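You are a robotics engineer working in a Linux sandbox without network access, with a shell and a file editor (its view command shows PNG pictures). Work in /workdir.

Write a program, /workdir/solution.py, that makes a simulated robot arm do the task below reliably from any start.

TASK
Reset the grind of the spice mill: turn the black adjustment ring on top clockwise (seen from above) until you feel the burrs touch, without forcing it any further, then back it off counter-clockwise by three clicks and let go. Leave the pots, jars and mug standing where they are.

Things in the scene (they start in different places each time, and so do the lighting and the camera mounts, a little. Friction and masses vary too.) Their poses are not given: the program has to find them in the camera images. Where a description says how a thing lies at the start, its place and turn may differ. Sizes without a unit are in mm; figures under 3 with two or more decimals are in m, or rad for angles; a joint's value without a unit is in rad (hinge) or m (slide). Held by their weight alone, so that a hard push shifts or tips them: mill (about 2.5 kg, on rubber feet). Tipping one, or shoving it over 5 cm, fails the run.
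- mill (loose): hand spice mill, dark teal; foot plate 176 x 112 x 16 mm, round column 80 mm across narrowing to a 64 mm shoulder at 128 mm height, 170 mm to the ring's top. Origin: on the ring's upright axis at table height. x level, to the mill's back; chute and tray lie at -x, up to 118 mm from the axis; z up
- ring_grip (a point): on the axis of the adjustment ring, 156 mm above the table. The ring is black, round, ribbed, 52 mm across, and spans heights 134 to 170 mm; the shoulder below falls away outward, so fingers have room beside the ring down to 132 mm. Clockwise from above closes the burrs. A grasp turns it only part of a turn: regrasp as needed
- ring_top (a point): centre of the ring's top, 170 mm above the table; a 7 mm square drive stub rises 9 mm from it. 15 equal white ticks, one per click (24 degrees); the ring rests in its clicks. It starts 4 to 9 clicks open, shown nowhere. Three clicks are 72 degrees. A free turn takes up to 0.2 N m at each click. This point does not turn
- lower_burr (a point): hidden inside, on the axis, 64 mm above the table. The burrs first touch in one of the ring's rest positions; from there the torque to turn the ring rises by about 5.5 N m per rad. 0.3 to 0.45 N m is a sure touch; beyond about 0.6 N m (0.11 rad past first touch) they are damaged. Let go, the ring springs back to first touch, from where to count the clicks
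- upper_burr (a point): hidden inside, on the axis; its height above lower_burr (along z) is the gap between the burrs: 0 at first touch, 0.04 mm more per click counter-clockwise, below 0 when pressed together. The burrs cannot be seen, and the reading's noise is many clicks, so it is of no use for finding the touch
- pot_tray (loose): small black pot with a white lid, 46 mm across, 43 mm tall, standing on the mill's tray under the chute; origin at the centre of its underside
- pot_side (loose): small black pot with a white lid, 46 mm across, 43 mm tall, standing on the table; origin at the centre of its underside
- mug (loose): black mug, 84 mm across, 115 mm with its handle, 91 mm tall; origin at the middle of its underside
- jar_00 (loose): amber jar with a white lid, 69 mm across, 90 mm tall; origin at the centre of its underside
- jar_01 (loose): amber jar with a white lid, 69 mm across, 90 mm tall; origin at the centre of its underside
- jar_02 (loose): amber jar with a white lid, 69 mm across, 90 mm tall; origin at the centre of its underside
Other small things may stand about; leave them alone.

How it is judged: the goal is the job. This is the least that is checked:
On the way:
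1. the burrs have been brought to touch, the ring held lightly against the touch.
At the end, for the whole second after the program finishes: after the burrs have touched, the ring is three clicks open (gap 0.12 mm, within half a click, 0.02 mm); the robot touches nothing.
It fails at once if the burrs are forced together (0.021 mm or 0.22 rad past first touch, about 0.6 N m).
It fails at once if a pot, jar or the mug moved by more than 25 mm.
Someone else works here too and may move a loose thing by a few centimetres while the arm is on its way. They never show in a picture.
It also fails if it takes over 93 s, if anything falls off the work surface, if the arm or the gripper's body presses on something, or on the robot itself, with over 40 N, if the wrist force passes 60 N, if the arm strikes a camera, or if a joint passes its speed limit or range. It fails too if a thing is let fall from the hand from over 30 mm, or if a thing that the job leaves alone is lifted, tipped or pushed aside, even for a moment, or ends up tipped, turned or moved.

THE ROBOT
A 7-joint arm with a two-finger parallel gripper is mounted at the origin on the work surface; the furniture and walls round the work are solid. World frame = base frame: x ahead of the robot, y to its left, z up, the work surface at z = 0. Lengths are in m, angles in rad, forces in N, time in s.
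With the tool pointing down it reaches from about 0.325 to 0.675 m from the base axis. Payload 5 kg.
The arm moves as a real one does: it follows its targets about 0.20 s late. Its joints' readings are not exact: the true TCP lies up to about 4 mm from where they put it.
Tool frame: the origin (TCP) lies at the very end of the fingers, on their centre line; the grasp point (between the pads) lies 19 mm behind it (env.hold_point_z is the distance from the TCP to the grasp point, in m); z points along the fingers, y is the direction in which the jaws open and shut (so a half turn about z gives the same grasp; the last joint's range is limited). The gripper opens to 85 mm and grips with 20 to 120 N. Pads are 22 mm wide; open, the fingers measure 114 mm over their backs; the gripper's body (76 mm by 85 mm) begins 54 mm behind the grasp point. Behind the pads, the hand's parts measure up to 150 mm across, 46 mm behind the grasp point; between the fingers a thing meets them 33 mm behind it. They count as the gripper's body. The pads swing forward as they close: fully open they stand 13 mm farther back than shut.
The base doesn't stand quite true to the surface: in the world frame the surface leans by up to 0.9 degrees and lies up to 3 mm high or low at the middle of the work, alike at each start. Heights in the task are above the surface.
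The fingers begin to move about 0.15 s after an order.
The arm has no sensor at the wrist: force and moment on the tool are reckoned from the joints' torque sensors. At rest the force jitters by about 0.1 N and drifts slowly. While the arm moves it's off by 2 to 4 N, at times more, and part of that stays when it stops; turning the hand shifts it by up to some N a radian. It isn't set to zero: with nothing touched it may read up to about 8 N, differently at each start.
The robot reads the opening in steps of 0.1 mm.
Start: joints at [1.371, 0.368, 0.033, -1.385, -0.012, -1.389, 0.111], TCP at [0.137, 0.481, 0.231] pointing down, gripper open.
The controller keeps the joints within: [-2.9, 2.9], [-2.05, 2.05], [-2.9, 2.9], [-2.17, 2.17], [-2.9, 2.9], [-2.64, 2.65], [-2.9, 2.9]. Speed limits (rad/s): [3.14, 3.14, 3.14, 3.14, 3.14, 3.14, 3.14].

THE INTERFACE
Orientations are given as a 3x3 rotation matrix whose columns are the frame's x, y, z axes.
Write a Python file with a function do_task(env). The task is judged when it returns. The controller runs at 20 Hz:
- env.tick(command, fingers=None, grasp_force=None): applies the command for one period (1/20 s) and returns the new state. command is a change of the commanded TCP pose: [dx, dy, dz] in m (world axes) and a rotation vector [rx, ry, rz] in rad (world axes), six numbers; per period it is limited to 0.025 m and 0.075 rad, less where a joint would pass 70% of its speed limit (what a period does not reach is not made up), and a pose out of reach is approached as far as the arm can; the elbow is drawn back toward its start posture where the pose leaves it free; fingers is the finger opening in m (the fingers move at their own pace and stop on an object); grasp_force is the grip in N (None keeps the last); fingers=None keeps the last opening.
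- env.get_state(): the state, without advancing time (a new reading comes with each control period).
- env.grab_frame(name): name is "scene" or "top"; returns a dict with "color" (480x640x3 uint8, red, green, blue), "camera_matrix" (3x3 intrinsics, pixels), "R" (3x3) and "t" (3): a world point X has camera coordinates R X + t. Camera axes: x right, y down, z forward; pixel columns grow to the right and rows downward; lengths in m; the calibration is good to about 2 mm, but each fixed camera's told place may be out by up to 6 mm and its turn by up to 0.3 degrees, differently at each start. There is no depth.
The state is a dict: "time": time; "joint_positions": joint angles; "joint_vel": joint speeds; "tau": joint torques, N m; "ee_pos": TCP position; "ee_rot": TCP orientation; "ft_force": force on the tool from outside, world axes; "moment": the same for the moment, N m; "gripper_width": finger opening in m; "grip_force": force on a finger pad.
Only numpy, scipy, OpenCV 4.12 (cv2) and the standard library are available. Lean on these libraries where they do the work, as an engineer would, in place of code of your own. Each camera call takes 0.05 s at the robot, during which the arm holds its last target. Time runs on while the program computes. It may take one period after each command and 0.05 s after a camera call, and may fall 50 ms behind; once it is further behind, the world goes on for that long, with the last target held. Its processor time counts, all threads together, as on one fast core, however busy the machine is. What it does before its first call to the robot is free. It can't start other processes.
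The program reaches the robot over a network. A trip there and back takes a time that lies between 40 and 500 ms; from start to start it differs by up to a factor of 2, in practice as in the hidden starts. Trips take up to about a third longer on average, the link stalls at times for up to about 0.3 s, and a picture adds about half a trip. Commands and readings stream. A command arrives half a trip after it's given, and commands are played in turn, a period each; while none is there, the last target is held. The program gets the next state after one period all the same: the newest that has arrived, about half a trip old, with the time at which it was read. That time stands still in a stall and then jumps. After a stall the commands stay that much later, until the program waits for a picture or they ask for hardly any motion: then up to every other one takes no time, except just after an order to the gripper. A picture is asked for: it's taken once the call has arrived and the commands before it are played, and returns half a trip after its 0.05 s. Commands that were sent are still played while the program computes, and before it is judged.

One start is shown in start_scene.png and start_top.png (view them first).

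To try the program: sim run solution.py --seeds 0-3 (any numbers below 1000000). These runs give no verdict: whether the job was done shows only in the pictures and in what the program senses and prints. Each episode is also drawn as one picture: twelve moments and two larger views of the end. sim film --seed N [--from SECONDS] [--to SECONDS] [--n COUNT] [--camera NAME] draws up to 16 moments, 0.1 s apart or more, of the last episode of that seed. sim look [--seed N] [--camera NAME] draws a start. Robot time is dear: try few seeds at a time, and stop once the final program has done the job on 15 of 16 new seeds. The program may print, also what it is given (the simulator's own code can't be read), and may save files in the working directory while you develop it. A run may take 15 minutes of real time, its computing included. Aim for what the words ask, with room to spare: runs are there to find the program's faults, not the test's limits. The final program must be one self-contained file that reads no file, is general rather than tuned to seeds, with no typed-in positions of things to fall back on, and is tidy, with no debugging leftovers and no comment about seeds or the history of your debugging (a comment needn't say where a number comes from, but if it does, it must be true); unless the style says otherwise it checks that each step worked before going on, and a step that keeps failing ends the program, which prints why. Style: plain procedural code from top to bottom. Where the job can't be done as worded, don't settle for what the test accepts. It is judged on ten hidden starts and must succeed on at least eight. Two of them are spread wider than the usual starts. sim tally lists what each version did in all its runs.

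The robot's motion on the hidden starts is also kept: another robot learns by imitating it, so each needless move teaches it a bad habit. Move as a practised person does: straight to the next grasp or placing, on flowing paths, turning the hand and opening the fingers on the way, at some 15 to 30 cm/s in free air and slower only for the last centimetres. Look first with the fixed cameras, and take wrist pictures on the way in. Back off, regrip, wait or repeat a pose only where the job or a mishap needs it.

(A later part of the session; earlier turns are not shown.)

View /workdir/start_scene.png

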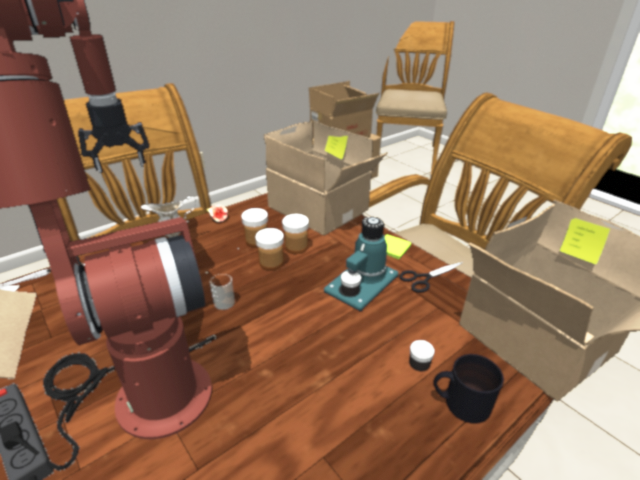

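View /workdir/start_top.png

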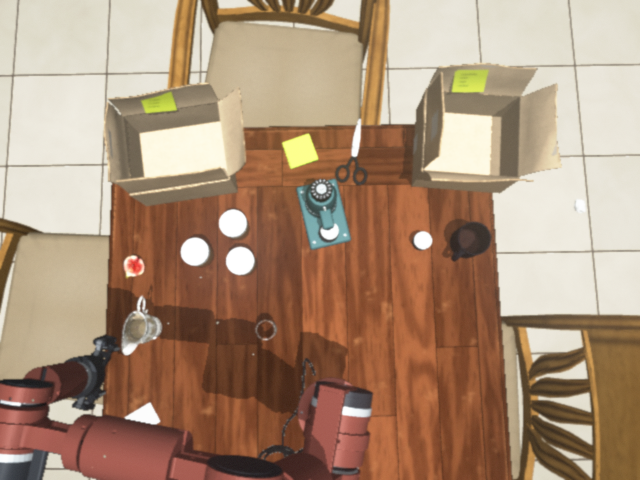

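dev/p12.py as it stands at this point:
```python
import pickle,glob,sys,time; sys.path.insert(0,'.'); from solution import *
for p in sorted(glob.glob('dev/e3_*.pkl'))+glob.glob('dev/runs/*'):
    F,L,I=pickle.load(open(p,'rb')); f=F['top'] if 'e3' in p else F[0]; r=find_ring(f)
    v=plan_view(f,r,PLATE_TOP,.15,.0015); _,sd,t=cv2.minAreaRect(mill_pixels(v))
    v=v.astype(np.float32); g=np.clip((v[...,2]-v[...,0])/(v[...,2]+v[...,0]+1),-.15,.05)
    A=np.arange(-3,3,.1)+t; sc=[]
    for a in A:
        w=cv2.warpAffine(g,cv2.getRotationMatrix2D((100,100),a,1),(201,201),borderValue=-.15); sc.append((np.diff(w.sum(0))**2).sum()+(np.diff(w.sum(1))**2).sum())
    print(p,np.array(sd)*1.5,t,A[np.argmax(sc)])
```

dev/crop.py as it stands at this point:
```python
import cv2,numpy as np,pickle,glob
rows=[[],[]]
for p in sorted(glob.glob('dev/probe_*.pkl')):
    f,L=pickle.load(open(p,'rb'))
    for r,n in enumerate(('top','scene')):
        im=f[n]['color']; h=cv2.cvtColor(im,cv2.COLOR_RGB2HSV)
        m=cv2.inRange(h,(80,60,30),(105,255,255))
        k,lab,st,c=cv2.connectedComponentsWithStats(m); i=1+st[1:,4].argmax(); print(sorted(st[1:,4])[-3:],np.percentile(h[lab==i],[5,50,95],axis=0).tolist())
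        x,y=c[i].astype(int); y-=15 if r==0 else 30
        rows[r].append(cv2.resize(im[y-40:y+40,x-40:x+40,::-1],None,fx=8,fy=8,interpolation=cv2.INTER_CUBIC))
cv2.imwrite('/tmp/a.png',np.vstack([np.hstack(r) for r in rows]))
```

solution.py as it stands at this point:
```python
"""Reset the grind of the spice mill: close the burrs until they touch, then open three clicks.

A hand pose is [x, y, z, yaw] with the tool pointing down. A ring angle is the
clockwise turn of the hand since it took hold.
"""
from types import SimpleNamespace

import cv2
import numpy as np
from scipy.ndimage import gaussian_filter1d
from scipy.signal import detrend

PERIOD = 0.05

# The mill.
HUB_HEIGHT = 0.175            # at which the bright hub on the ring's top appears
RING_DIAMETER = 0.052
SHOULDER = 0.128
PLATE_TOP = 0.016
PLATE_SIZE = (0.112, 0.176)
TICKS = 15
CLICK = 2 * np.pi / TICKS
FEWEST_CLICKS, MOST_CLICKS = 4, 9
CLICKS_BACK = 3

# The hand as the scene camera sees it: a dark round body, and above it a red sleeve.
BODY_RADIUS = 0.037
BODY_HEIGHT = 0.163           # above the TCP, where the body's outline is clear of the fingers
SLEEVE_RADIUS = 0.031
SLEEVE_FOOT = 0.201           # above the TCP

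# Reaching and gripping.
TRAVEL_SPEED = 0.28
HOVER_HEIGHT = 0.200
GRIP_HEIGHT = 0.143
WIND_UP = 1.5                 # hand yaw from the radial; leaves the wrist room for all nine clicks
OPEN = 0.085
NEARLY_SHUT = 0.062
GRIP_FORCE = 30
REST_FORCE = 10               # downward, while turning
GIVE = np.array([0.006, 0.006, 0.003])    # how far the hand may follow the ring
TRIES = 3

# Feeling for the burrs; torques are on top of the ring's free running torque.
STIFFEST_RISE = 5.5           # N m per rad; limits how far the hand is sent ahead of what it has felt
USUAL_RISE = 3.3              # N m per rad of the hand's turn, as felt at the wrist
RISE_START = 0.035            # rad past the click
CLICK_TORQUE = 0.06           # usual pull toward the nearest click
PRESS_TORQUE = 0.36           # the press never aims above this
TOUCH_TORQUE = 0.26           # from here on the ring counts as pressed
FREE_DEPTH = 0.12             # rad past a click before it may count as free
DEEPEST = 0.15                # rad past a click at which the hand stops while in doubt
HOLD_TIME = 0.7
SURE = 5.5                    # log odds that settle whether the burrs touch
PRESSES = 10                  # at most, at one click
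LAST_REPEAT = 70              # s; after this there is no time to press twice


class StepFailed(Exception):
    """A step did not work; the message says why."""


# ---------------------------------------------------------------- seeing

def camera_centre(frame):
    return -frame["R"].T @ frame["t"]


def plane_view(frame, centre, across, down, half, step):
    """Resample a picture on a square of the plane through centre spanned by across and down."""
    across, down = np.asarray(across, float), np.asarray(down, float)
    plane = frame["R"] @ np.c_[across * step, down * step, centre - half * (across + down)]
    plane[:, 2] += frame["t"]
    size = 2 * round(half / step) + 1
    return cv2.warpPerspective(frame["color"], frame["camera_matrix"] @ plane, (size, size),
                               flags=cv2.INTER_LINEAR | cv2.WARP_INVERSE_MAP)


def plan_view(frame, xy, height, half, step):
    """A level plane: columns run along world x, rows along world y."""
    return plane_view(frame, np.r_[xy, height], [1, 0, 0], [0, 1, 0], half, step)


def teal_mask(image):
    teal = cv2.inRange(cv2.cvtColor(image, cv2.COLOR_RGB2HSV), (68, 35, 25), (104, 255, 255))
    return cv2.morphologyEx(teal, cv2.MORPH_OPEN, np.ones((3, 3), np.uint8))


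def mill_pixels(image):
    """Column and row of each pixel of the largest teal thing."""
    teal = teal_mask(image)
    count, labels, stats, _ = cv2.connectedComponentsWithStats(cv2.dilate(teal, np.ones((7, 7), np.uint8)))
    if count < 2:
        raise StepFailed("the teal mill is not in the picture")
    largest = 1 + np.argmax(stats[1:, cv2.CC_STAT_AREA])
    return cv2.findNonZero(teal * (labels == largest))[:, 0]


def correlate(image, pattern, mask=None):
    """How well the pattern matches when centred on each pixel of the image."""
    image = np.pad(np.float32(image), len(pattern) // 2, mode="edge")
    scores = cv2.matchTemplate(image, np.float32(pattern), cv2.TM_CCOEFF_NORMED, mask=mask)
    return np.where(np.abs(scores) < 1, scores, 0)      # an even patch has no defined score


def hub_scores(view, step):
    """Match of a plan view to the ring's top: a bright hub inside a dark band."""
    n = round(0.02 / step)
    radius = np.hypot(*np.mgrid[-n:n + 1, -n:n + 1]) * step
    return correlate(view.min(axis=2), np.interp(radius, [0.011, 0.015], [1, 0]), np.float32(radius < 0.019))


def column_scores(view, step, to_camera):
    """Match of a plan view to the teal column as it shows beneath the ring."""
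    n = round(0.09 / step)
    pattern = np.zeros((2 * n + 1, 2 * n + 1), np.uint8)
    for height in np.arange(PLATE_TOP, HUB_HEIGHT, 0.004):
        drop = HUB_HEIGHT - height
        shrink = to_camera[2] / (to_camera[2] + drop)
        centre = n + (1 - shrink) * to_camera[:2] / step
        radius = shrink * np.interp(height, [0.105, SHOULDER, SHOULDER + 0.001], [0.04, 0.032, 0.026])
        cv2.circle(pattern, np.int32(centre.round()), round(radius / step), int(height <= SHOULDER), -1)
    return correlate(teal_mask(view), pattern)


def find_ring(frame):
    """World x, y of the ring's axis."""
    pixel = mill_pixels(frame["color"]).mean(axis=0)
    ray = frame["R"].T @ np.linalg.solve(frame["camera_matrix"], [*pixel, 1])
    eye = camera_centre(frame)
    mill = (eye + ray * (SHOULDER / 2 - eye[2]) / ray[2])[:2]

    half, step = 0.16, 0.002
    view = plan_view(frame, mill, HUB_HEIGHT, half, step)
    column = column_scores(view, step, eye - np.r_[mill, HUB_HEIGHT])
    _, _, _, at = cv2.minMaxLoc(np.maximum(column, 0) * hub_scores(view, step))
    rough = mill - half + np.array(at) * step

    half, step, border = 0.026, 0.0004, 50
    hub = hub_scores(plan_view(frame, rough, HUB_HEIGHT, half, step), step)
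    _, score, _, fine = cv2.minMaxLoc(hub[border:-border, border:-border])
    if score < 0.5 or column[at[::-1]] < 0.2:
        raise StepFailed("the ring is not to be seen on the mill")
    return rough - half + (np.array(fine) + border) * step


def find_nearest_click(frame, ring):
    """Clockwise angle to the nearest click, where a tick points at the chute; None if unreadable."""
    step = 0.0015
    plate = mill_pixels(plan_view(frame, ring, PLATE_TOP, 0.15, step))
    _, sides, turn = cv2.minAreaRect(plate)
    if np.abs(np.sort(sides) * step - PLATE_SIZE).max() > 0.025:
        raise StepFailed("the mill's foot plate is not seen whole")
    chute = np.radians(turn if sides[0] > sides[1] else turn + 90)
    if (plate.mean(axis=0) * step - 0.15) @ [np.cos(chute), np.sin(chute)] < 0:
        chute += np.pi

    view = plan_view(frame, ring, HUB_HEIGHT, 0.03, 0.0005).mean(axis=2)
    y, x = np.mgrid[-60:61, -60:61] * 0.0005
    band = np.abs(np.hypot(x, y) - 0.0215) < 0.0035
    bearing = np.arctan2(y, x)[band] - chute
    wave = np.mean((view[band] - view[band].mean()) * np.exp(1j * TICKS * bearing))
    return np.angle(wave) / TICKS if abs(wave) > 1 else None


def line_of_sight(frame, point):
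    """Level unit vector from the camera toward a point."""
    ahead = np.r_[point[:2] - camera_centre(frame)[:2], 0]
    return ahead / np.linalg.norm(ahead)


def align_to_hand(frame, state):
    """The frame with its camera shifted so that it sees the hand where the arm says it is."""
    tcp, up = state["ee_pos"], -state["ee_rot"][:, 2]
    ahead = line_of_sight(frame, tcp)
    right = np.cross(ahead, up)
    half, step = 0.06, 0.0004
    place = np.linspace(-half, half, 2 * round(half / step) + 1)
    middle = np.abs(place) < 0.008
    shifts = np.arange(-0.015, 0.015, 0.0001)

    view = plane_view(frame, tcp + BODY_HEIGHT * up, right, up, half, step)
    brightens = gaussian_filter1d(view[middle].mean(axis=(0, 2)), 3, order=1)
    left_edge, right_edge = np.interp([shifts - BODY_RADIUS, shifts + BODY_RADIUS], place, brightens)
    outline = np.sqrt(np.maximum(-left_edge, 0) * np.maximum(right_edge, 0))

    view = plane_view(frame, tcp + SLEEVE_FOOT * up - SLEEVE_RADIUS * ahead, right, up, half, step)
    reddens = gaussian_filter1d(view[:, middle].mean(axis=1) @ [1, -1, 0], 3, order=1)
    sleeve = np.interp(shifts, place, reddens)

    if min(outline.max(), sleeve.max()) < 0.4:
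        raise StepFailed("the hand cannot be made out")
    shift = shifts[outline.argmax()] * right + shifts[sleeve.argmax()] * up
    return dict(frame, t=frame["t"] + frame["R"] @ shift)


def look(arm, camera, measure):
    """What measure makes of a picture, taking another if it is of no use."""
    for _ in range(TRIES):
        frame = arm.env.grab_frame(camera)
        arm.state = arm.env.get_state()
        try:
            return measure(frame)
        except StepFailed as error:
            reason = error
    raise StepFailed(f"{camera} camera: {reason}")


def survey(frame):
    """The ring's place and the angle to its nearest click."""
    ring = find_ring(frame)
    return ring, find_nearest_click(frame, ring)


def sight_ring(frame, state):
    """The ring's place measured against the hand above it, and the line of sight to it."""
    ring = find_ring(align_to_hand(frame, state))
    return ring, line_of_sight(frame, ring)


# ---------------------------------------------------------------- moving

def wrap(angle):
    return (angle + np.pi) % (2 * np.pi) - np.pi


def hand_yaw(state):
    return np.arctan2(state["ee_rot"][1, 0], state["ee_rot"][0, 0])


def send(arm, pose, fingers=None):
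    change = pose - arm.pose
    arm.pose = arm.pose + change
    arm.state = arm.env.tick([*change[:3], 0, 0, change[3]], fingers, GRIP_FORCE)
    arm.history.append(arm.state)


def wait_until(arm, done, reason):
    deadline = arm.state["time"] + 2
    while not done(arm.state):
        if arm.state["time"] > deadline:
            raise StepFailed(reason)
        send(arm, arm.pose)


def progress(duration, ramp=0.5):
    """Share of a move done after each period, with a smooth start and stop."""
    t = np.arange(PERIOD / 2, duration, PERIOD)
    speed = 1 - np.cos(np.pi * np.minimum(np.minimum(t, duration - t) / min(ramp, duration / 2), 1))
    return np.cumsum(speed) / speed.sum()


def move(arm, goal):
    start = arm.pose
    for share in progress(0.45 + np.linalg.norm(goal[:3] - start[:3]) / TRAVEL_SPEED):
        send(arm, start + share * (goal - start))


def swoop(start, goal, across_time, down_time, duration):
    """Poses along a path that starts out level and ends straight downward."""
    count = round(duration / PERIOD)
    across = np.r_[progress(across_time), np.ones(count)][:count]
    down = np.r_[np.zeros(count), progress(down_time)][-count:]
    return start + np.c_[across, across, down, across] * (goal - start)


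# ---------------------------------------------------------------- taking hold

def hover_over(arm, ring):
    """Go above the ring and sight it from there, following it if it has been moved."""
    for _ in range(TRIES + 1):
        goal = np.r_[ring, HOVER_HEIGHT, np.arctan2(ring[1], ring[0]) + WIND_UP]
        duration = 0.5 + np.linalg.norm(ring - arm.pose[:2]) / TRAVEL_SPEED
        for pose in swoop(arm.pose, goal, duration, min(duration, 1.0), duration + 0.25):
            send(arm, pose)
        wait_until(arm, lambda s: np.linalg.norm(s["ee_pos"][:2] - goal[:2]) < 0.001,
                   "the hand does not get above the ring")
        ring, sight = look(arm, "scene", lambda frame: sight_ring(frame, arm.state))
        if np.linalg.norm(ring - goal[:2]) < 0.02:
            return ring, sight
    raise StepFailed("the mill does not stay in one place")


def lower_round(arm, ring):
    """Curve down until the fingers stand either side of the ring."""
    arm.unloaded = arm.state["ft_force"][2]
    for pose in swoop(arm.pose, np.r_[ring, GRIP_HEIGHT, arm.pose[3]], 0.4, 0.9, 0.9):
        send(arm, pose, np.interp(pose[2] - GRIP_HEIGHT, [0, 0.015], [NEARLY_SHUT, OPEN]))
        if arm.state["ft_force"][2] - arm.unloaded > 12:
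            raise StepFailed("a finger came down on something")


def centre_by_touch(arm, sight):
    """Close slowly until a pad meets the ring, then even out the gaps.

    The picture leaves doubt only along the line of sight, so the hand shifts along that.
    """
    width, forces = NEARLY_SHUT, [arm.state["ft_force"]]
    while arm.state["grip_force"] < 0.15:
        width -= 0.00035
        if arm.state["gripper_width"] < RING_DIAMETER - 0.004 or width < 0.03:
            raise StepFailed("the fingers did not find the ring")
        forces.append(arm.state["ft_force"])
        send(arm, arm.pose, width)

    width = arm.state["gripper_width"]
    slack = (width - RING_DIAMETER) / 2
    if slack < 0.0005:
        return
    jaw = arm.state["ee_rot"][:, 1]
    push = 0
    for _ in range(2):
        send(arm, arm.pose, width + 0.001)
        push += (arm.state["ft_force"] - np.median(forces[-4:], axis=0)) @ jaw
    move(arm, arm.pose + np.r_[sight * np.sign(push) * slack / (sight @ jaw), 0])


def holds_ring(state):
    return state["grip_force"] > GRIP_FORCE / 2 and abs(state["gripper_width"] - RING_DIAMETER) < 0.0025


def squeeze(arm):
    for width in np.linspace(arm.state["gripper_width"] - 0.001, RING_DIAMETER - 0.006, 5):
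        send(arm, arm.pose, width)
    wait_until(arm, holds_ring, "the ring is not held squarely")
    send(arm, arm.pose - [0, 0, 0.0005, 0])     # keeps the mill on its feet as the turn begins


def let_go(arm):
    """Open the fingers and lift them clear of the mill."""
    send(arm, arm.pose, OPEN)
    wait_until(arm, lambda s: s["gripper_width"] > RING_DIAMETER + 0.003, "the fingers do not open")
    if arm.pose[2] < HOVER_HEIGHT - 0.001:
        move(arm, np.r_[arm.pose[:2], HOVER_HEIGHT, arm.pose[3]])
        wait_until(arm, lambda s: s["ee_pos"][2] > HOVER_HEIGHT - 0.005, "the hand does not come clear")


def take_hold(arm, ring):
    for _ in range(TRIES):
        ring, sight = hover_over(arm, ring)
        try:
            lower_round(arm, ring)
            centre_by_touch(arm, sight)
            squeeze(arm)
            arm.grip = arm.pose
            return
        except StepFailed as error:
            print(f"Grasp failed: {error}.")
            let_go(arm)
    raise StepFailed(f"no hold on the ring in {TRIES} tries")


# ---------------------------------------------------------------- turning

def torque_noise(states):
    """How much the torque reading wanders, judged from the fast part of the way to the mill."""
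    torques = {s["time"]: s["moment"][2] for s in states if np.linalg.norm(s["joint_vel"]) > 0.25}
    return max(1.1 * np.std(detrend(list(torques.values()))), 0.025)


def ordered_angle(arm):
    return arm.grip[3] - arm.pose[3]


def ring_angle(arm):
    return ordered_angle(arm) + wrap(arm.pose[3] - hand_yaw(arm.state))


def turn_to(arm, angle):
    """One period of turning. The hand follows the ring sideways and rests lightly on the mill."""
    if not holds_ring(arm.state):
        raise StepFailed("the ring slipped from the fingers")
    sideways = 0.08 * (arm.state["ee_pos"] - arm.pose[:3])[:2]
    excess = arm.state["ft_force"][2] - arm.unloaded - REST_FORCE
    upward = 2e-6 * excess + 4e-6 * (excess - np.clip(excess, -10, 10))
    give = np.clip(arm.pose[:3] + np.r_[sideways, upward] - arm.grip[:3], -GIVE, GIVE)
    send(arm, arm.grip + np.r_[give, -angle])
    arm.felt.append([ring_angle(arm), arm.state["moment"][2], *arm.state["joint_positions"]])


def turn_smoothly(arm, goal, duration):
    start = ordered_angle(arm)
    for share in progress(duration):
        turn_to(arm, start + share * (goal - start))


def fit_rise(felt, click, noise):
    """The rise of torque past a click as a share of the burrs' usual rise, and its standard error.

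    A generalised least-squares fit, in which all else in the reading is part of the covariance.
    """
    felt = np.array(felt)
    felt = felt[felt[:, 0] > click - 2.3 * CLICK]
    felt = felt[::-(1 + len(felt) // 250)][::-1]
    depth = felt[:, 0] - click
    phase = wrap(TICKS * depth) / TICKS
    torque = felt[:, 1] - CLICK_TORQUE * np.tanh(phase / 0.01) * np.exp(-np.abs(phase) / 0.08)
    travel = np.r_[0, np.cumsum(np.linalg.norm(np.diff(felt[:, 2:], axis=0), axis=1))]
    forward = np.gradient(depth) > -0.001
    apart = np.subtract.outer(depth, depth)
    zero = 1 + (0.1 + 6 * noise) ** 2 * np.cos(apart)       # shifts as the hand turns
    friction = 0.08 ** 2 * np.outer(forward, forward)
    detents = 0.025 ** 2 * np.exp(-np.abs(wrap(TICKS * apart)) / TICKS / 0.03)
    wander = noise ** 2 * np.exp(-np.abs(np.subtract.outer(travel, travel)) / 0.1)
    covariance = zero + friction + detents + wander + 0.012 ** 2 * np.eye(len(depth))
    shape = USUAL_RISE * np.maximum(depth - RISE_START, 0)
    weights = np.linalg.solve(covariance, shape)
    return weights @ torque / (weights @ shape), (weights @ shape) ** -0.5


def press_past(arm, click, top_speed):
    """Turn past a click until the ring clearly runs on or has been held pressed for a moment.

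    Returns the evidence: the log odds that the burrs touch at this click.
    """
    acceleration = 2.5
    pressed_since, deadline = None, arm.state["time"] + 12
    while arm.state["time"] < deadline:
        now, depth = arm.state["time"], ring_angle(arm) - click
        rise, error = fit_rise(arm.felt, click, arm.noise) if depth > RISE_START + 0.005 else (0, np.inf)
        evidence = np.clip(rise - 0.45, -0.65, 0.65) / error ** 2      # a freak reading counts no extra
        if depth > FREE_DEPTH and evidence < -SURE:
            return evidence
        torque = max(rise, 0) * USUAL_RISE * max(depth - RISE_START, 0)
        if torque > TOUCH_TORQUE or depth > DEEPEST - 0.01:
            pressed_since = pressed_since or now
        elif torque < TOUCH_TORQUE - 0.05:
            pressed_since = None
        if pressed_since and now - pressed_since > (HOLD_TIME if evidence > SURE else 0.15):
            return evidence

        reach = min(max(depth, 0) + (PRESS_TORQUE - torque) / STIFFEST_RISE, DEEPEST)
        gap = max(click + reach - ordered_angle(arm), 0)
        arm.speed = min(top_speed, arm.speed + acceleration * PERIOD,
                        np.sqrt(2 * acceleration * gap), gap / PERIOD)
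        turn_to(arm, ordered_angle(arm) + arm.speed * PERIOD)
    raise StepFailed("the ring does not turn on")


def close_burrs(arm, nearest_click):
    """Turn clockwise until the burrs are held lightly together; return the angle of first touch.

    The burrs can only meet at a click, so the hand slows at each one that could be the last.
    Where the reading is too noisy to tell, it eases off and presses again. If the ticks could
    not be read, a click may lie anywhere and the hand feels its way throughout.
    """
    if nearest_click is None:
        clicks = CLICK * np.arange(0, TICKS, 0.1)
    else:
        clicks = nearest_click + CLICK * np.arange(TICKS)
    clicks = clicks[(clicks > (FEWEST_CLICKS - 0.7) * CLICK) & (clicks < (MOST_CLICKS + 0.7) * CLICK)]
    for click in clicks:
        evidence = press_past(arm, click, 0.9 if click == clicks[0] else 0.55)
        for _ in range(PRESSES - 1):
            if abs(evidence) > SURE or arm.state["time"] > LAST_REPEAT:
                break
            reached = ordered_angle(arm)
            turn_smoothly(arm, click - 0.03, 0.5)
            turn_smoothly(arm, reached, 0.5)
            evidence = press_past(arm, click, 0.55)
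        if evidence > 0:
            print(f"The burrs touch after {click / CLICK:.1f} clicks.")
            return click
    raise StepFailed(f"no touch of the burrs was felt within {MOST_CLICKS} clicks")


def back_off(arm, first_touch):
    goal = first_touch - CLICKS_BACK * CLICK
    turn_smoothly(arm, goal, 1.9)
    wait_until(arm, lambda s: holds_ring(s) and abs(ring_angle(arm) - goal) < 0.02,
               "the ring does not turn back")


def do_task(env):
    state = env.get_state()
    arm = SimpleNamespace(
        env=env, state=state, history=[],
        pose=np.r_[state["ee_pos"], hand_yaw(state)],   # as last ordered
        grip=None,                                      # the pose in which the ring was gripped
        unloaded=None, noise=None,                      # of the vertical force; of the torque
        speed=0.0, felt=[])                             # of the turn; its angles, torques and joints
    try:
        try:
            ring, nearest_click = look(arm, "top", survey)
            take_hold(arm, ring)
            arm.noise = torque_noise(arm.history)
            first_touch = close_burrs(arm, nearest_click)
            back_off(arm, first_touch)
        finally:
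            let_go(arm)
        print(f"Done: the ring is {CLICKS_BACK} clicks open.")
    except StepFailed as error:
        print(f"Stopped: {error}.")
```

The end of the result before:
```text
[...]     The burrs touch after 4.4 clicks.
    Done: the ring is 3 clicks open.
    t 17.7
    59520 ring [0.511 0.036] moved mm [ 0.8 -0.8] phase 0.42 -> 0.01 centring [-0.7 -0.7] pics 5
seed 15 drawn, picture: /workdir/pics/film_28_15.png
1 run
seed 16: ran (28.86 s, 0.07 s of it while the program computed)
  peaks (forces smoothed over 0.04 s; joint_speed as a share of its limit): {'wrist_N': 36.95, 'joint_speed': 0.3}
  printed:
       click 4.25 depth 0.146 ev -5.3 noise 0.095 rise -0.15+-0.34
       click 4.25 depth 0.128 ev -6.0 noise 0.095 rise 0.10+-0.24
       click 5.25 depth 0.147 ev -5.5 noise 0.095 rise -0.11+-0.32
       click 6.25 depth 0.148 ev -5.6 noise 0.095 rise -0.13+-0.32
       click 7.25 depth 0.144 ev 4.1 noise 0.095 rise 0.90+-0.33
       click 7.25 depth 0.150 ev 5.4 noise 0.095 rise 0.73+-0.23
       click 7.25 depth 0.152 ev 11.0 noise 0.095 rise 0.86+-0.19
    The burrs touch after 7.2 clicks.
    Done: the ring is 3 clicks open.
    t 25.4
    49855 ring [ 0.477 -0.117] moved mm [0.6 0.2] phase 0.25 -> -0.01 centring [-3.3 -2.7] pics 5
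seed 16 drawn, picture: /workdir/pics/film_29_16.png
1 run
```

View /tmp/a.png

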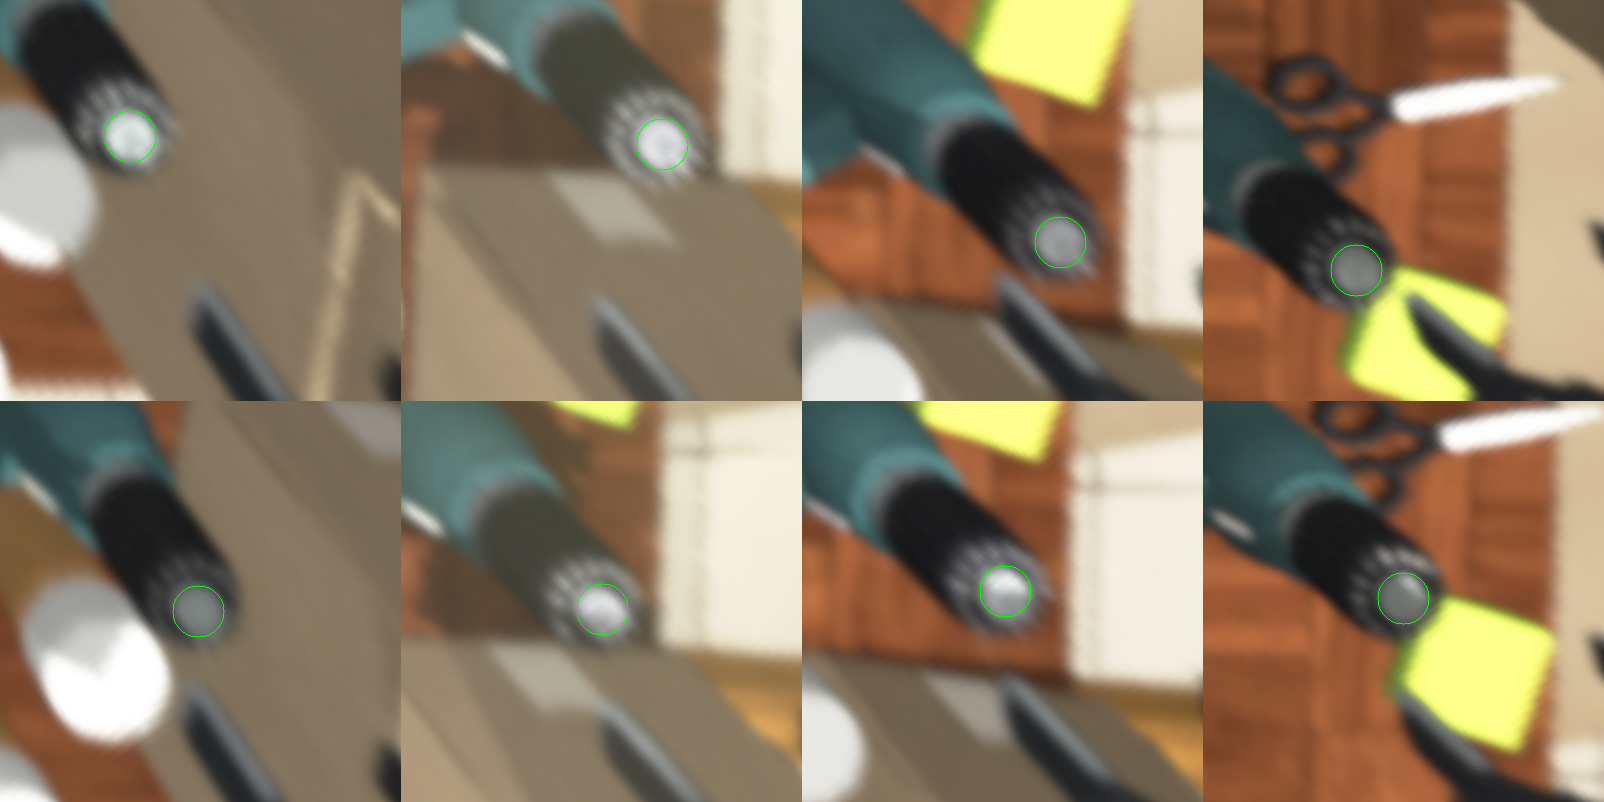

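```bash
cd /workdir; cp solution.py dev/prev.py; python3 - <<'E'
s=open('solution.py').read()
def rep(a,b):
    global s
    assert a in s,a; s=s.replace(a,b)
rep('''    hub = hub_scores(plan_view(frame, rough, HUB_HEIGHT, half, step), step)
''','''    view = plan_view(frame, rough, HUB_HEIGHT, half, step)
    shaded = np.percentile(view[border:-border, border:-border].min(axis=2), 20)
    hub = hub_scores(np.minimum(view, shaded), step)       # evens out a shadow across the hub
''')
i=s.index("def hover_over"); j=s.index("def lower_round")
s=s[:i]+'''def hover_over(arm, ring):
    """Go above the ring and sight it from there, following it if it has been moved."""
    height = HOVER_HEIGHT
    for _ in range(TRIES + 1):
        goal = np.r_[ring, height, np.arctan2(ring[1], ring[0]) + WIND_UP]
        duration = 0.5 + np.linalg.norm(ring - arm.pose[:2]) / TRAVEL_SPEED
        for pose in swoop(arm.pose, goal, duration, min(duration, 1.0), duration + 0.25):
            send(arm, pose)
        wait_until(arm, lambda s: np.linalg.norm(s["ee_pos"][:2] - goal[:2]) < 0.001,
                   "the hand does not get above the ring")
        try:
            ring, sight = look(arm, "scene", lambda frame: sight_ring(frame, arm.state))
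        except StepFailed:
            if height > HOVER_HEIGHT:
                raise
            height += 0.04                      # a finger may be hiding the ring
            continue
        if np.linalg.norm(ring - goal[:2]) < 0.02:
            return ring, sight
        height = HOVER_HEIGHT
    raise StepFailed("the mill does not stay in one place")


'''+s[j:]
rep("FREE_DEPTH = 0.12","FREE_DEPTH = 0.13"); rep("REST_FORCE = 10 ","REST_FORCE = 7  "); rep("DEEPEST - 0.01:","DEEPEST - 0.008:")
open('solution.py','w').write(s)
E
python3 - <<'E'
import pickle,glob,sys; sys.path[:0]=['.','dev']; from solution import *; import prev
I=[]
for p in glob.glob('dev/runs/*')+glob.glob('dev/old/*'):
    F=pickle.load(open(p,'rb'))[0]; f=[f for f in F if f['tag']=='hover_over'][-1]; r=find_ring(f)
    print(p,((r-prev.find_ring(f))*1e3).round(1),'phase %.3f %.3f'%(survey(F[0])[1]/CLICK,prev.survey(F[0])[1]/CLICK))
    v=plan_view(f,r,.175,.03,.0002)[...,::-1].copy(); cv2.circle(v,(150,150),68,(0,255,0)); I.append(v)
cv2.imwrite('/tmp/a.png',np.vstack([np.hstack(I[:6]),np.hstack(I[6:12])]))
E
cat solution.py
```

View /tmp/a.png

```text
dev/runs/64915.pkl [0. 0.] phase -0.488 -0.488
dev/runs/63661.pkl [0. 0.] phase 0.297 0.297
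dev/runs/59520.pkl [ 0.  -0.4] phase 0.419 0.419
dev/runs/49855.pkl [0. 0.] phase 0.248 0.248
dev/old/60607.pkl [0. 0.] phase 0.338 0.338
dev/old/28741.pkl [0. 0.] phase 0.016 0.016
dev/old/28404.pkl [0. 0.] phase 0.011 0.011
dev/old/31350.pkl [0. 0.] phase -0.132 -0.132
dev/old/45711.pkl [0. 0.] phase 0.439 0.439
dev/old/53027.pkl [0. 0.] phase 0.466 0.466
dev/old/38586.pkl [0. 0.] phase -0.325 -0.325
dev/old/53180.pkl [0. 0.] phase 0.126 0.126
dev/old/48382.pkl [0. 0.] phase -0.269 -0.269
"""Reset the grind of the spice mill: close the burrs until they touch, then open three clicks.

A hand pose is [x, y, z, yaw] with the tool pointing down. A ring angle is the
clockwise turn of the hand since it took hold.
"""
from types import SimpleNamespace

import cv2
import numpy as np
from scipy.ndimage import gaussian_filter1d
from scipy.signal import detrend

PERIOD = 0.05

# The mill.
HUB_HEIGHT = 0.175            # at which the bright hub on the ring's top appears
RING_DIAMETER = 0.052
SHOULDER = 0.128
PLATE_TOP = 0.016
PLATE_SIZE = (0.112, 0.176)
TICKS = 15
CLICK = 2 * np.pi / TICKS
FEWEST_CLICKS, MOST_CLICKS = 4, 9
CLICKS_BACK = 3

# The hand as the scene camera sees it: a dark round body, and above it a red sleeve.
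BODY_RADIUS = 0.037
BODY_HEIGHT = 0.163           # above the TCP, where the body's outline is clear of the fingers
SLEEVE_RADIUS = 0.031
SLEEVE_FOOT = 0.201           # above the TCP

# Reaching and gripping.
TRAVEL_SPEED = 0.28
HOVER_HEIGHT = 0.200
GRIP_HEIGHT = 0.143
WIND_UP = 1.5                 # hand yaw from the radial; leaves the wrist room for all nine clicks
OPEN = 0.085
NEARLY_SHUT = 0.062
GRIP_FORCE = 30
REST_FORCE = 7                # downward, while turning
GIVE = np.array([0.006, 0.006, 0.003])    # how far the hand may follow the ring
TRIES = 3

# Feeling for the burrs; torques are on top of the ring's free running torque.
STIFFEST_RISE = 5.5           # N m per rad; limits how far the hand is sent ahead of what it has felt
USUAL_RISE = 3.3              # N m per rad of the hand's turn, as felt at the wrist
RISE_START = 0.035            # rad past the click
CLICK_TORQUE = 0.06           # usual pull toward the nearest click
PRESS_TORQUE = 0.36           # the press never aims above this
TOUCH_TORQUE = 0.26           # from here on the ring counts as pressed
FREE_DEPTH = 0.13             # rad past a click before it may count as free
DEEPEST = 0.15                # rad past a click at which the hand stops while in doubt
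HOLD_TIME = 0.7
SURE = 5.5                    # log odds that settle whether the burrs touch
PRESSES = 10                  # at most, at one click
LAST_REPEAT = 70              # s; after this there is no time to press twice


class StepFailed(Exception):
    """A step did not work; the message says why."""


# ---------------------------------------------------------------- seeing

def camera_centre(frame):
    return -frame["R"].T @ frame["t"]


def plane_view(frame, centre, across, down, half, step):
    """Resample a picture on a square of the plane through centre spanned by across and down."""
    across, down = np.asarray(across, float), np.asarray(down, float)
    plane = frame["R"] @ np.c_[across * step, down * step, centre - half * (across + down)]
    plane[:, 2] += frame["t"]
    size = 2 * round(half / step) + 1
    return cv2.warpPerspective(frame["color"], frame["camera_matrix"] @ plane, (size, size),
                               flags=cv2.INTER_LINEAR | cv2.WARP_INVERSE_MAP)


def plan_view(frame, xy, height, half, step):
    """A level plane: columns run along world x, rows along world y."""
    return plane_view(frame, np.r_[xy, height], [1, 0, 0], [0, 1, 0], half, step)


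def teal_mask(image):
    teal = cv2.inRange(cv2.cvtColor(image, cv2.COLOR_RGB2HSV), (68, 35, 25), (104, 255, 255))
    return cv2.morphologyEx(teal, cv2.MORPH_OPEN, np.ones((3, 3), np.uint8))


def mill_pixels(image):
    """Column and row of each pixel of the largest teal thing."""
    teal = teal_mask(image)
    count, labels, stats, _ = cv2.connectedComponentsWithStats(cv2.dilate(teal, np.ones((7, 7), np.uint8)))
    if count < 2:
        raise StepFailed("the teal mill is not in the picture")
    largest = 1 + np.argmax(stats[1:, cv2.CC_STAT_AREA])
    return cv2.findNonZero(teal * (labels == largest))[:, 0]


def correlate(image, pattern, mask=None):
    """How well the pattern matches when centred on each pixel of the image."""
    image = np.pad(np.float32(image), len(pattern) // 2, mode="edge")
    scores = cv2.matchTemplate(image, np.float32(pattern), cv2.TM_CCOEFF_NORMED, mask=mask)
    return np.where(np.abs(scores) < 1, scores, 0)      # an even patch has no defined score


def hub_scores(view, step):
    """Match of a plan view to the ring's top: a bright hub inside a dark band."""
    n = round(0.02 / step)
    radius = np.hypot(*np.mgrid[-n:n + 1, -n:n + 1]) * step
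    return correlate(view.min(axis=2), np.interp(radius, [0.011, 0.015], [1, 0]), np.float32(radius < 0.019))


def column_scores(view, step, to_camera):
    """Match of a plan view to the teal column as it shows beneath the ring."""
    n = round(0.09 / step)
    pattern = np.zeros((2 * n + 1, 2 * n + 1), np.uint8)
    for height in np.arange(PLATE_TOP, HUB_HEIGHT, 0.004):
        drop = HUB_HEIGHT - height
        shrink = to_camera[2] / (to_camera[2] + drop)
        centre = n + (1 - shrink) * to_camera[:2] / step
        radius = shrink * np.interp(height, [0.105, SHOULDER, SHOULDER + 0.001], [0.04, 0.032, 0.026])
        cv2.circle(pattern, np.int32(centre.round()), round(radius / step), int(height <= SHOULDER), -1)
    return correlate(teal_mask(view), pattern)


def find_ring(frame):
    """World x, y of the ring's axis."""
    pixel = mill_pixels(frame["color"]).mean(axis=0)
    ray = frame["R"].T @ np.linalg.solve(frame["camera_matrix"], [*pixel, 1])
    eye = camera_centre(frame)
    mill = (eye + ray * (SHOULDER / 2 - eye[2]) / ray[2])[:2]

    half, step = 0.16, 0.002
    view = plan_view(frame, mill, HUB_HEIGHT, half, step)
    column = column_scores(view, step, eye - np.r_[mill, HUB_HEIGHT])
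    _, _, _, at = cv2.minMaxLoc(np.maximum(column, 0) * hub_scores(view, step))
    rough = mill - half + np.array(at) * step

    half, step, border = 0.026, 0.0004, 50
    view = plan_view(frame, rough, HUB_HEIGHT, half, step)
    shaded = np.percentile(view[border:-border, border:-border].min(axis=2), 20)
    hub = hub_scores(np.minimum(view, shaded), step)       # evens out a shadow across the hub
    _, score, _, fine = cv2.minMaxLoc(hub[border:-border, border:-border])
    if score < 0.5 or column[at[::-1]] < 0.2:
        raise StepFailed("the ring is not to be seen on the mill")
    return rough - half + (np.array(fine) + border) * step


def find_nearest_click(frame, ring):
    """Clockwise angle to the nearest click, where a tick points at the chute; None if unreadable."""
    step = 0.0015
    plate = mill_pixels(plan_view(frame, ring, PLATE_TOP, 0.15, step))
    _, sides, turn = cv2.minAreaRect(plate)
    if np.abs(np.sort(sides) * step - PLATE_SIZE).max() > 0.025:
        raise StepFailed("the mill's foot plate is not seen whole")
    chute = np.radians(turn if sides[0] > sides[1] else turn + 90)
    if (plate.mean(axis=0) * step - 0.15) @ [np.cos(chute), np.sin(chute)] < 0:
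        chute += np.pi

    view = plan_view(frame, ring, HUB_HEIGHT, 0.03, 0.0005).mean(axis=2)
    y, x = np.mgrid[-60:61, -60:61] * 0.0005
    band = np.abs(np.hypot(x, y) - 0.0215) < 0.0035
    bearing = np.arctan2(y, x)[band] - chute
    wave = np.mean((view[band] - view[band].mean()) * np.exp(1j * TICKS * bearing))
    return np.angle(wave) / TICKS if abs(wave) > 1 else None


def line_of_sight(frame, point):
    """Level unit vector from the camera toward a point."""
    ahead = np.r_[point[:2] - camera_centre(frame)[:2], 0]
    return ahead / np.linalg.norm(ahead)


def align_to_hand(frame, state):
    """The frame with its camera shifted so that it sees the hand where the arm says it is."""
    tcp, up = state["ee_pos"], -state["ee_rot"][:, 2]
    ahead = line_of_sight(frame, tcp)
    right = np.cross(ahead, up)
    half, step = 0.06, 0.0004
    place = np.linspace(-half, half, 2 * round(half / step) + 1)
    middle = np.abs(place) < 0.008
    shifts = np.arange(-0.015, 0.015, 0.0001)

    view = plane_view(frame, tcp + BODY_HEIGHT * up, right, up, half, step)
    brightens = gaussian_filter1d(view[middle].mean(axis=(0, 2)), 3, order=1)
    left_edge, right_edge = np.interp([shifts - BODY_RADIUS, shifts + BODY_RADIUS], place, brightens)
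    outline = np.sqrt(np.maximum(-left_edge, 0) * np.maximum(right_edge, 0))

    view = plane_view(frame, tcp + SLEEVE_FOOT * up - SLEEVE_RADIUS * ahead, right, up, half, step)
    reddens = gaussian_filter1d(view[:, middle].mean(axis=1) @ [1, -1, 0], 3, order=1)
    sleeve = np.interp(shifts, place, reddens)

    if min(outline.max(), sleeve.max()) < 0.4:
        raise StepFailed("the hand cannot be made out")
    shift = shifts[outline.argmax()] * right + shifts[sleeve.argmax()] * up
    return dict(frame, t=frame["t"] + frame["R"] @ shift)


def look(arm, camera, measure):
    """What measure makes of a picture, taking another if it is of no use."""
    for _ in range(TRIES):
        frame = arm.env.grab_frame(camera)
        arm.state = arm.env.get_state()
        try:
            return measure(frame)
        except StepFailed as error:
            reason = error
    raise StepFailed(f"{camera} camera: {reason}")


def survey(frame):
    """The ring's place and the angle to its nearest click."""
    ring = find_ring(frame)
    return ring, find_nearest_click(frame, ring)


def sight_ring(frame, state):
    """The ring's place measured against the hand above it, and the line of sight to it."""
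    ring = find_ring(align_to_hand(frame, state))
    return ring, line_of_sight(frame, ring)


# ---------------------------------------------------------------- moving

def wrap(angle):
    return (angle + np.pi) % (2 * np.pi) - np.pi


def hand_yaw(state):
    return np.arctan2(state["ee_rot"][1, 0], state["ee_rot"][0, 0])


def send(arm, pose, fingers=None):
    change = pose - arm.pose
    arm.pose = arm.pose + change
    arm.state = arm.env.tick([*change[:3], 0, 0, change[3]], fingers, GRIP_FORCE)
    arm.history.append(arm.state)


def wait_until(arm, done, reason):
    deadline = arm.state["time"] + 2
    while not done(arm.state):
        if arm.state["time"] > deadline:
            raise StepFailed(reason)
        send(arm, arm.pose)


def progress(duration, ramp=0.5):
    """Share of a move done after each period, with a smooth start and stop."""
    t = np.arange(PERIOD / 2, duration, PERIOD)
    speed = 1 - np.cos(np.pi * np.minimum(np.minimum(t, duration - t) / min(ramp, duration / 2), 1))
    return np.cumsum(speed) / speed.sum()


def move(arm, goal):
    start = arm.pose
    for share in progress(0.45 + np.linalg.norm(goal[:3] - start[:3]) / TRAVEL_SPEED):
        send(arm, start + share * (goal - start))


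def swoop(start, goal, across_time, down_time, duration):
    """Poses along a path that starts out level and ends straight downward."""
    count = round(duration / PERIOD)
    across = np.r_[progress(across_time), np.ones(count)][:count]
    down = np.r_[np.zeros(count), progress(down_time)][-count:]
    return start + np.c_[across, across, down, across] * (goal - start)


# ---------------------------------------------------------------- taking hold

def hover_over(arm, ring):
    """Go above the ring and sight it from there, following it if it has been moved."""
    height = HOVER_HEIGHT
    for _ in range(TRIES + 1):
        goal = np.r_[ring, height, np.arctan2(ring[1], ring[0]) + WIND_UP]
        duration = 0.5 + np.linalg.norm(ring - arm.pose[:2]) / TRAVEL_SPEED
        for pose in swoop(arm.pose, goal, duration, min(duration, 1.0), duration + 0.25):
            send(arm, pose)
        wait_until(arm, lambda s: np.linalg.norm(s["ee_pos"][:2] - goal[:2]) < 0.001,
                   "the hand does not get above the ring")
        try:
            ring, sight = look(arm, "scene", lambda frame: sight_ring(frame, arm.state))
        except StepFailed:
            if height > HOVER_HEIGHT:
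                raise
            height += 0.04                      # a finger may be hiding the ring
            continue
        if np.linalg.norm(ring - goal[:2]) < 0.02:
            return ring, sight
        height = HOVER_HEIGHT
    raise StepFailed("the mill does not stay in one place")


def lower_round(arm, ring):
    """Curve down until the fingers stand either side of the ring."""
    arm.unloaded = arm.state["ft_force"][2]
    for pose in swoop(arm.pose, np.r_[ring, GRIP_HEIGHT, arm.pose[3]], 0.4, 0.9, 0.9):
        send(arm, pose, np.interp(pose[2] - GRIP_HEIGHT, [0, 0.015], [NEARLY_SHUT, OPEN]))
        if arm.state["ft_force"][2] - arm.unloaded > 12:
            raise StepFailed("a finger came down on something")


def centre_by_touch(arm, sight):
    """Close slowly until a pad meets the ring, then even out the gaps.

    The picture leaves doubt only along the line of sight, so the hand shifts along that.
    """
    width, forces = NEARLY_SHUT, [arm.state["ft_force"]]
    while arm.state["grip_force"] < 0.15:
        width -= 0.00035
        if arm.state["gripper_width"] < RING_DIAMETER - 0.004 or width < 0.03:
            raise StepFailed("the fingers did not find the ring")
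        forces.append(arm.state["ft_force"])
        send(arm, arm.pose, width)

    width = arm.state["gripper_width"]
    slack = (width - RING_DIAMETER) / 2
    if slack < 0.0005:
        return
    jaw = arm.state["ee_rot"][:, 1]
    push = 0
    for _ in range(2):
        send(arm, arm.pose, width + 0.001)
        push += (arm.state["ft_force"] - np.median(forces[-4:], axis=0)) @ jaw
    move(arm, arm.pose + np.r_[sight * np.sign(push) * slack / (sight @ jaw), 0])


def holds_ring(state):
    return state["grip_force"] > GRIP_FORCE / 2 and abs(state["gripper_width"] - RING_DIAMETER) < 0.0025


def squeeze(arm):
    for width in np.linspace(arm.state["gripper_width"] - 0.001, RING_DIAMETER - 0.006, 5):
        send(arm, arm.pose, width)
    wait_until(arm, holds_ring, "the ring is not held squarely")
    send(arm, arm.pose - [0, 0, 0.0005, 0])     # keeps the mill on its feet as the turn begins


def let_go(arm):
    """Open the fingers and lift them clear of the mill."""
    send(arm, arm.pose, OPEN)
    wait_until(arm, lambda s: s["gripper_width"] > RING_DIAMETER + 0.003, "the fingers do not open")
    if arm.pose[2] < HOVER_HEIGHT - 0.001:
        move(arm, np.r_[arm.pose[:2], HOVER_HEIGHT, arm.pose[3]])
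        wait_until(arm, lambda s: s["ee_pos"][2] > HOVER_HEIGHT - 0.005, "the hand does not come clear")


def take_hold(arm, ring):
    for _ in range(TRIES):
        ring, sight = hover_over(arm, ring)
        try:
            lower_round(arm, ring)
            centre_by_touch(arm, sight)
            squeeze(arm)
            arm.grip = arm.pose
            return
        except StepFailed as error:
            print(f"Grasp failed: {error}.")
            let_go(arm)
    raise StepFailed(f"no hold on the ring in {TRIES} tries")


# ---------------------------------------------------------------- turning

def torque_noise(states):
    """How much the torque reading wanders, judged from the fast part of the way to the mill."""
    torques = {s["time"]: s["moment"][2] for s in states if np.linalg.norm(s["joint_vel"]) > 0.25}
    return max(1.1 * np.std(detrend(list(torques.values()))), 0.025)


def ordered_angle(arm):
    return arm.grip[3] - arm.pose[3]


def ring_angle(arm):
    return ordered_angle(arm) + wrap(arm.pose[3] - hand_yaw(arm.state))


def turn_to(arm, angle):
    """One period of turning. The hand follows the ring sideways and rests lightly on the mill."""
    if not holds_ring(arm.state):
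        raise StepFailed("the ring slipped from the fingers")
    sideways = 0.08 * (arm.state["ee_pos"] - arm.pose[:3])[:2]
    excess = arm.state["ft_force"][2] - arm.unloaded - REST_FORCE
    upward = 2e-6 * excess + 4e-6 * (excess - np.clip(excess, -10, 10))
    give = np.clip(arm.pose[:3] + np.r_[sideways, upward] - arm.grip[:3], -GIVE, GIVE)
    send(arm, arm.grip + np.r_[give, -angle])
    arm.felt.append([ring_angle(arm), arm.state["moment"][2], *arm.state["joint_positions"]])


def turn_smoothly(arm, goal, duration):
    start = ordered_angle(arm)
    for share in progress(duration):
        turn_to(arm, start + share * (goal - start))


def fit_rise(felt, click, noise):
    """The rise of torque past a click as a share of the burrs' usual rise, and its standard error.

    A generalised least-squares fit, in which all else in the reading is part of the covariance.
    """
    felt = np.array(felt)
    felt = felt[felt[:, 0] > click - 2.3 * CLICK]
    felt = felt[::-(1 + len(felt) // 250)][::-1]
    depth = felt[:, 0] - click
    phase = wrap(TICKS * depth) / TICKS
    torque = felt[:, 1] - CLICK_TORQUE * np.tanh(phase / 0.01) * np.exp(-np.abs(phase) / 0.08)
    travel = np.r_[0, np.cumsum(np.linalg.norm(np.diff(felt[:, 2:], axis=0), axis=1))]
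    forward = np.gradient(depth) > -0.001
    apart = np.subtract.outer(depth, depth)
    zero = 1 + (0.1 + 6 * noise) ** 2 * np.cos(apart)       # shifts as the hand turns
    friction = 0.08 ** 2 * np.outer(forward, forward)
    detents = 0.025 ** 2 * np.exp(-np.abs(wrap(TICKS * apart)) / TICKS / 0.03)
    wander = noise ** 2 * np.exp(-np.abs(np.subtract.outer(travel, travel)) / 0.1)
    covariance = zero + friction + detents + wander + 0.012 ** 2 * np.eye(len(depth))
    shape = USUAL_RISE * np.maximum(depth - RISE_START, 0)
    weights = np.linalg.solve(covariance, shape)
    return weights @ torque / (weights @ shape), (weights @ shape) ** -0.5


def press_past(arm, click, top_speed):
    """Turn past a click until the ring clearly runs on or has been held pressed for a moment.

    Returns the evidence: the log odds that the burrs touch at this click.
    """
    acceleration = 2.5
    pressed_since, deadline = None, arm.state["time"] + 12
    while arm.state["time"] < deadline:
        now, depth = arm.state["time"], ring_angle(arm) - click
        rise, error = fit_rise(arm.felt, click, arm.noise) if depth > RISE_START + 0.005 else (0, np.inf)
        evidence = np.clip(rise - 0.45, -0.65, 0.65) / error ** 2      # a freak reading counts no extra
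        if depth > FREE_DEPTH and evidence < -SURE:
            return evidence
        torque = max(rise, 0) * USUAL_RISE * max(depth - RISE_START, 0)
        if torque > TOUCH_TORQUE or depth > DEEPEST - 0.008:
            pressed_since = pressed_since or now
        elif torque < TOUCH_TORQUE - 0.05:
            pressed_since = None
        if pressed_since and now - pressed_since > (HOLD_TIME if evidence > SURE else 0.15):
            return evidence

        reach = min(max(depth, 0) + (PRESS_TORQUE - torque) / STIFFEST_RISE, DEEPEST)
        gap = max(click + reach - ordered_angle(arm), 0)
        arm.speed = min(top_speed, arm.speed + acceleration * PERIOD,
                        np.sqrt(2 * acceleration * gap), gap / PERIOD)
        turn_to(arm, ordered_angle(arm) + arm.speed * PERIOD)
    raise StepFailed("the ring does not turn on")


def close_burrs(arm, nearest_click):
    """Turn clockwise until the burrs are held lightly together; return the angle of first touch.

    The burrs can only meet at a click, so the hand slows at each one that could be the last.
    Where the reading is too noisy to tell, it eases off and presses again. If the ticks could
    not be read, a click may lie anywhere and the hand feels its way throughout.
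    """
    if nearest_click is None:
        clicks = CLICK * np.arange(0, TICKS, 0.1)
    else:
        clicks = nearest_click + CLICK * np.arange(TICKS)
    clicks = clicks[(clicks > (FEWEST_CLICKS - 0.7) * CLICK) & (clicks < (MOST_CLICKS + 0.7) * CLICK)]
    for click in clicks:
        evidence = press_past(arm, click, 0.9 if click == clicks[0] else 0.55)
        for _ in range(PRESSES - 1):
            if abs(evidence) > SURE or arm.state["time"] > LAST_REPEAT:
                break
            reached = ordered_angle(arm)
            turn_smoothly(arm, click - 0.03, 0.5)
            turn_smoothly(arm, reached, 0.5)
            evidence = press_past(arm, click, 0.55)
        if evidence > 0:
            print(f"The burrs touch after {click / CLICK:.1f} clicks.")
            return click
    raise StepFailed(f"no touch of the burrs was felt within {MOST_CLICKS} clicks")


def back_off(arm, first_touch):
    goal = first_touch - CLICKS_BACK * CLICK
    turn_smoothly(arm, goal, 1.9)
    wait_until(arm, lambda s: holds_ring(s) and abs(ring_angle(arm) - goal) < 0.02,
               "the ring does not turn back")


def do_task(env):
    state = env.get_state()
    arm = SimpleNamespace(
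        env=env, state=state, history=[],
        pose=np.r_[state["ee_pos"], hand_yaw(state)],   # as last ordered
        grip=None,                                      # the pose in which the ring was gripped
        unloaded=None, noise=None,                      # of the vertical force; of the torque
        speed=0.0, felt=[])                             # of the turn; its angles, torques and joints
    try:
        try:
            ring, nearest_click = look(arm, "top", survey)
            take_hold(arm, ring)
            arm.noise = torque_noise(arm.history)
            first_touch = close_burrs(arm, nearest_click)
            back_off(arm, first_touch)
        finally:
            let_go(arm)
        print(f"Done: the ring is {CLICKS_BACK} clicks open.")
    except StepFailed as error:
        print(f"Stopped: {error}.")
```

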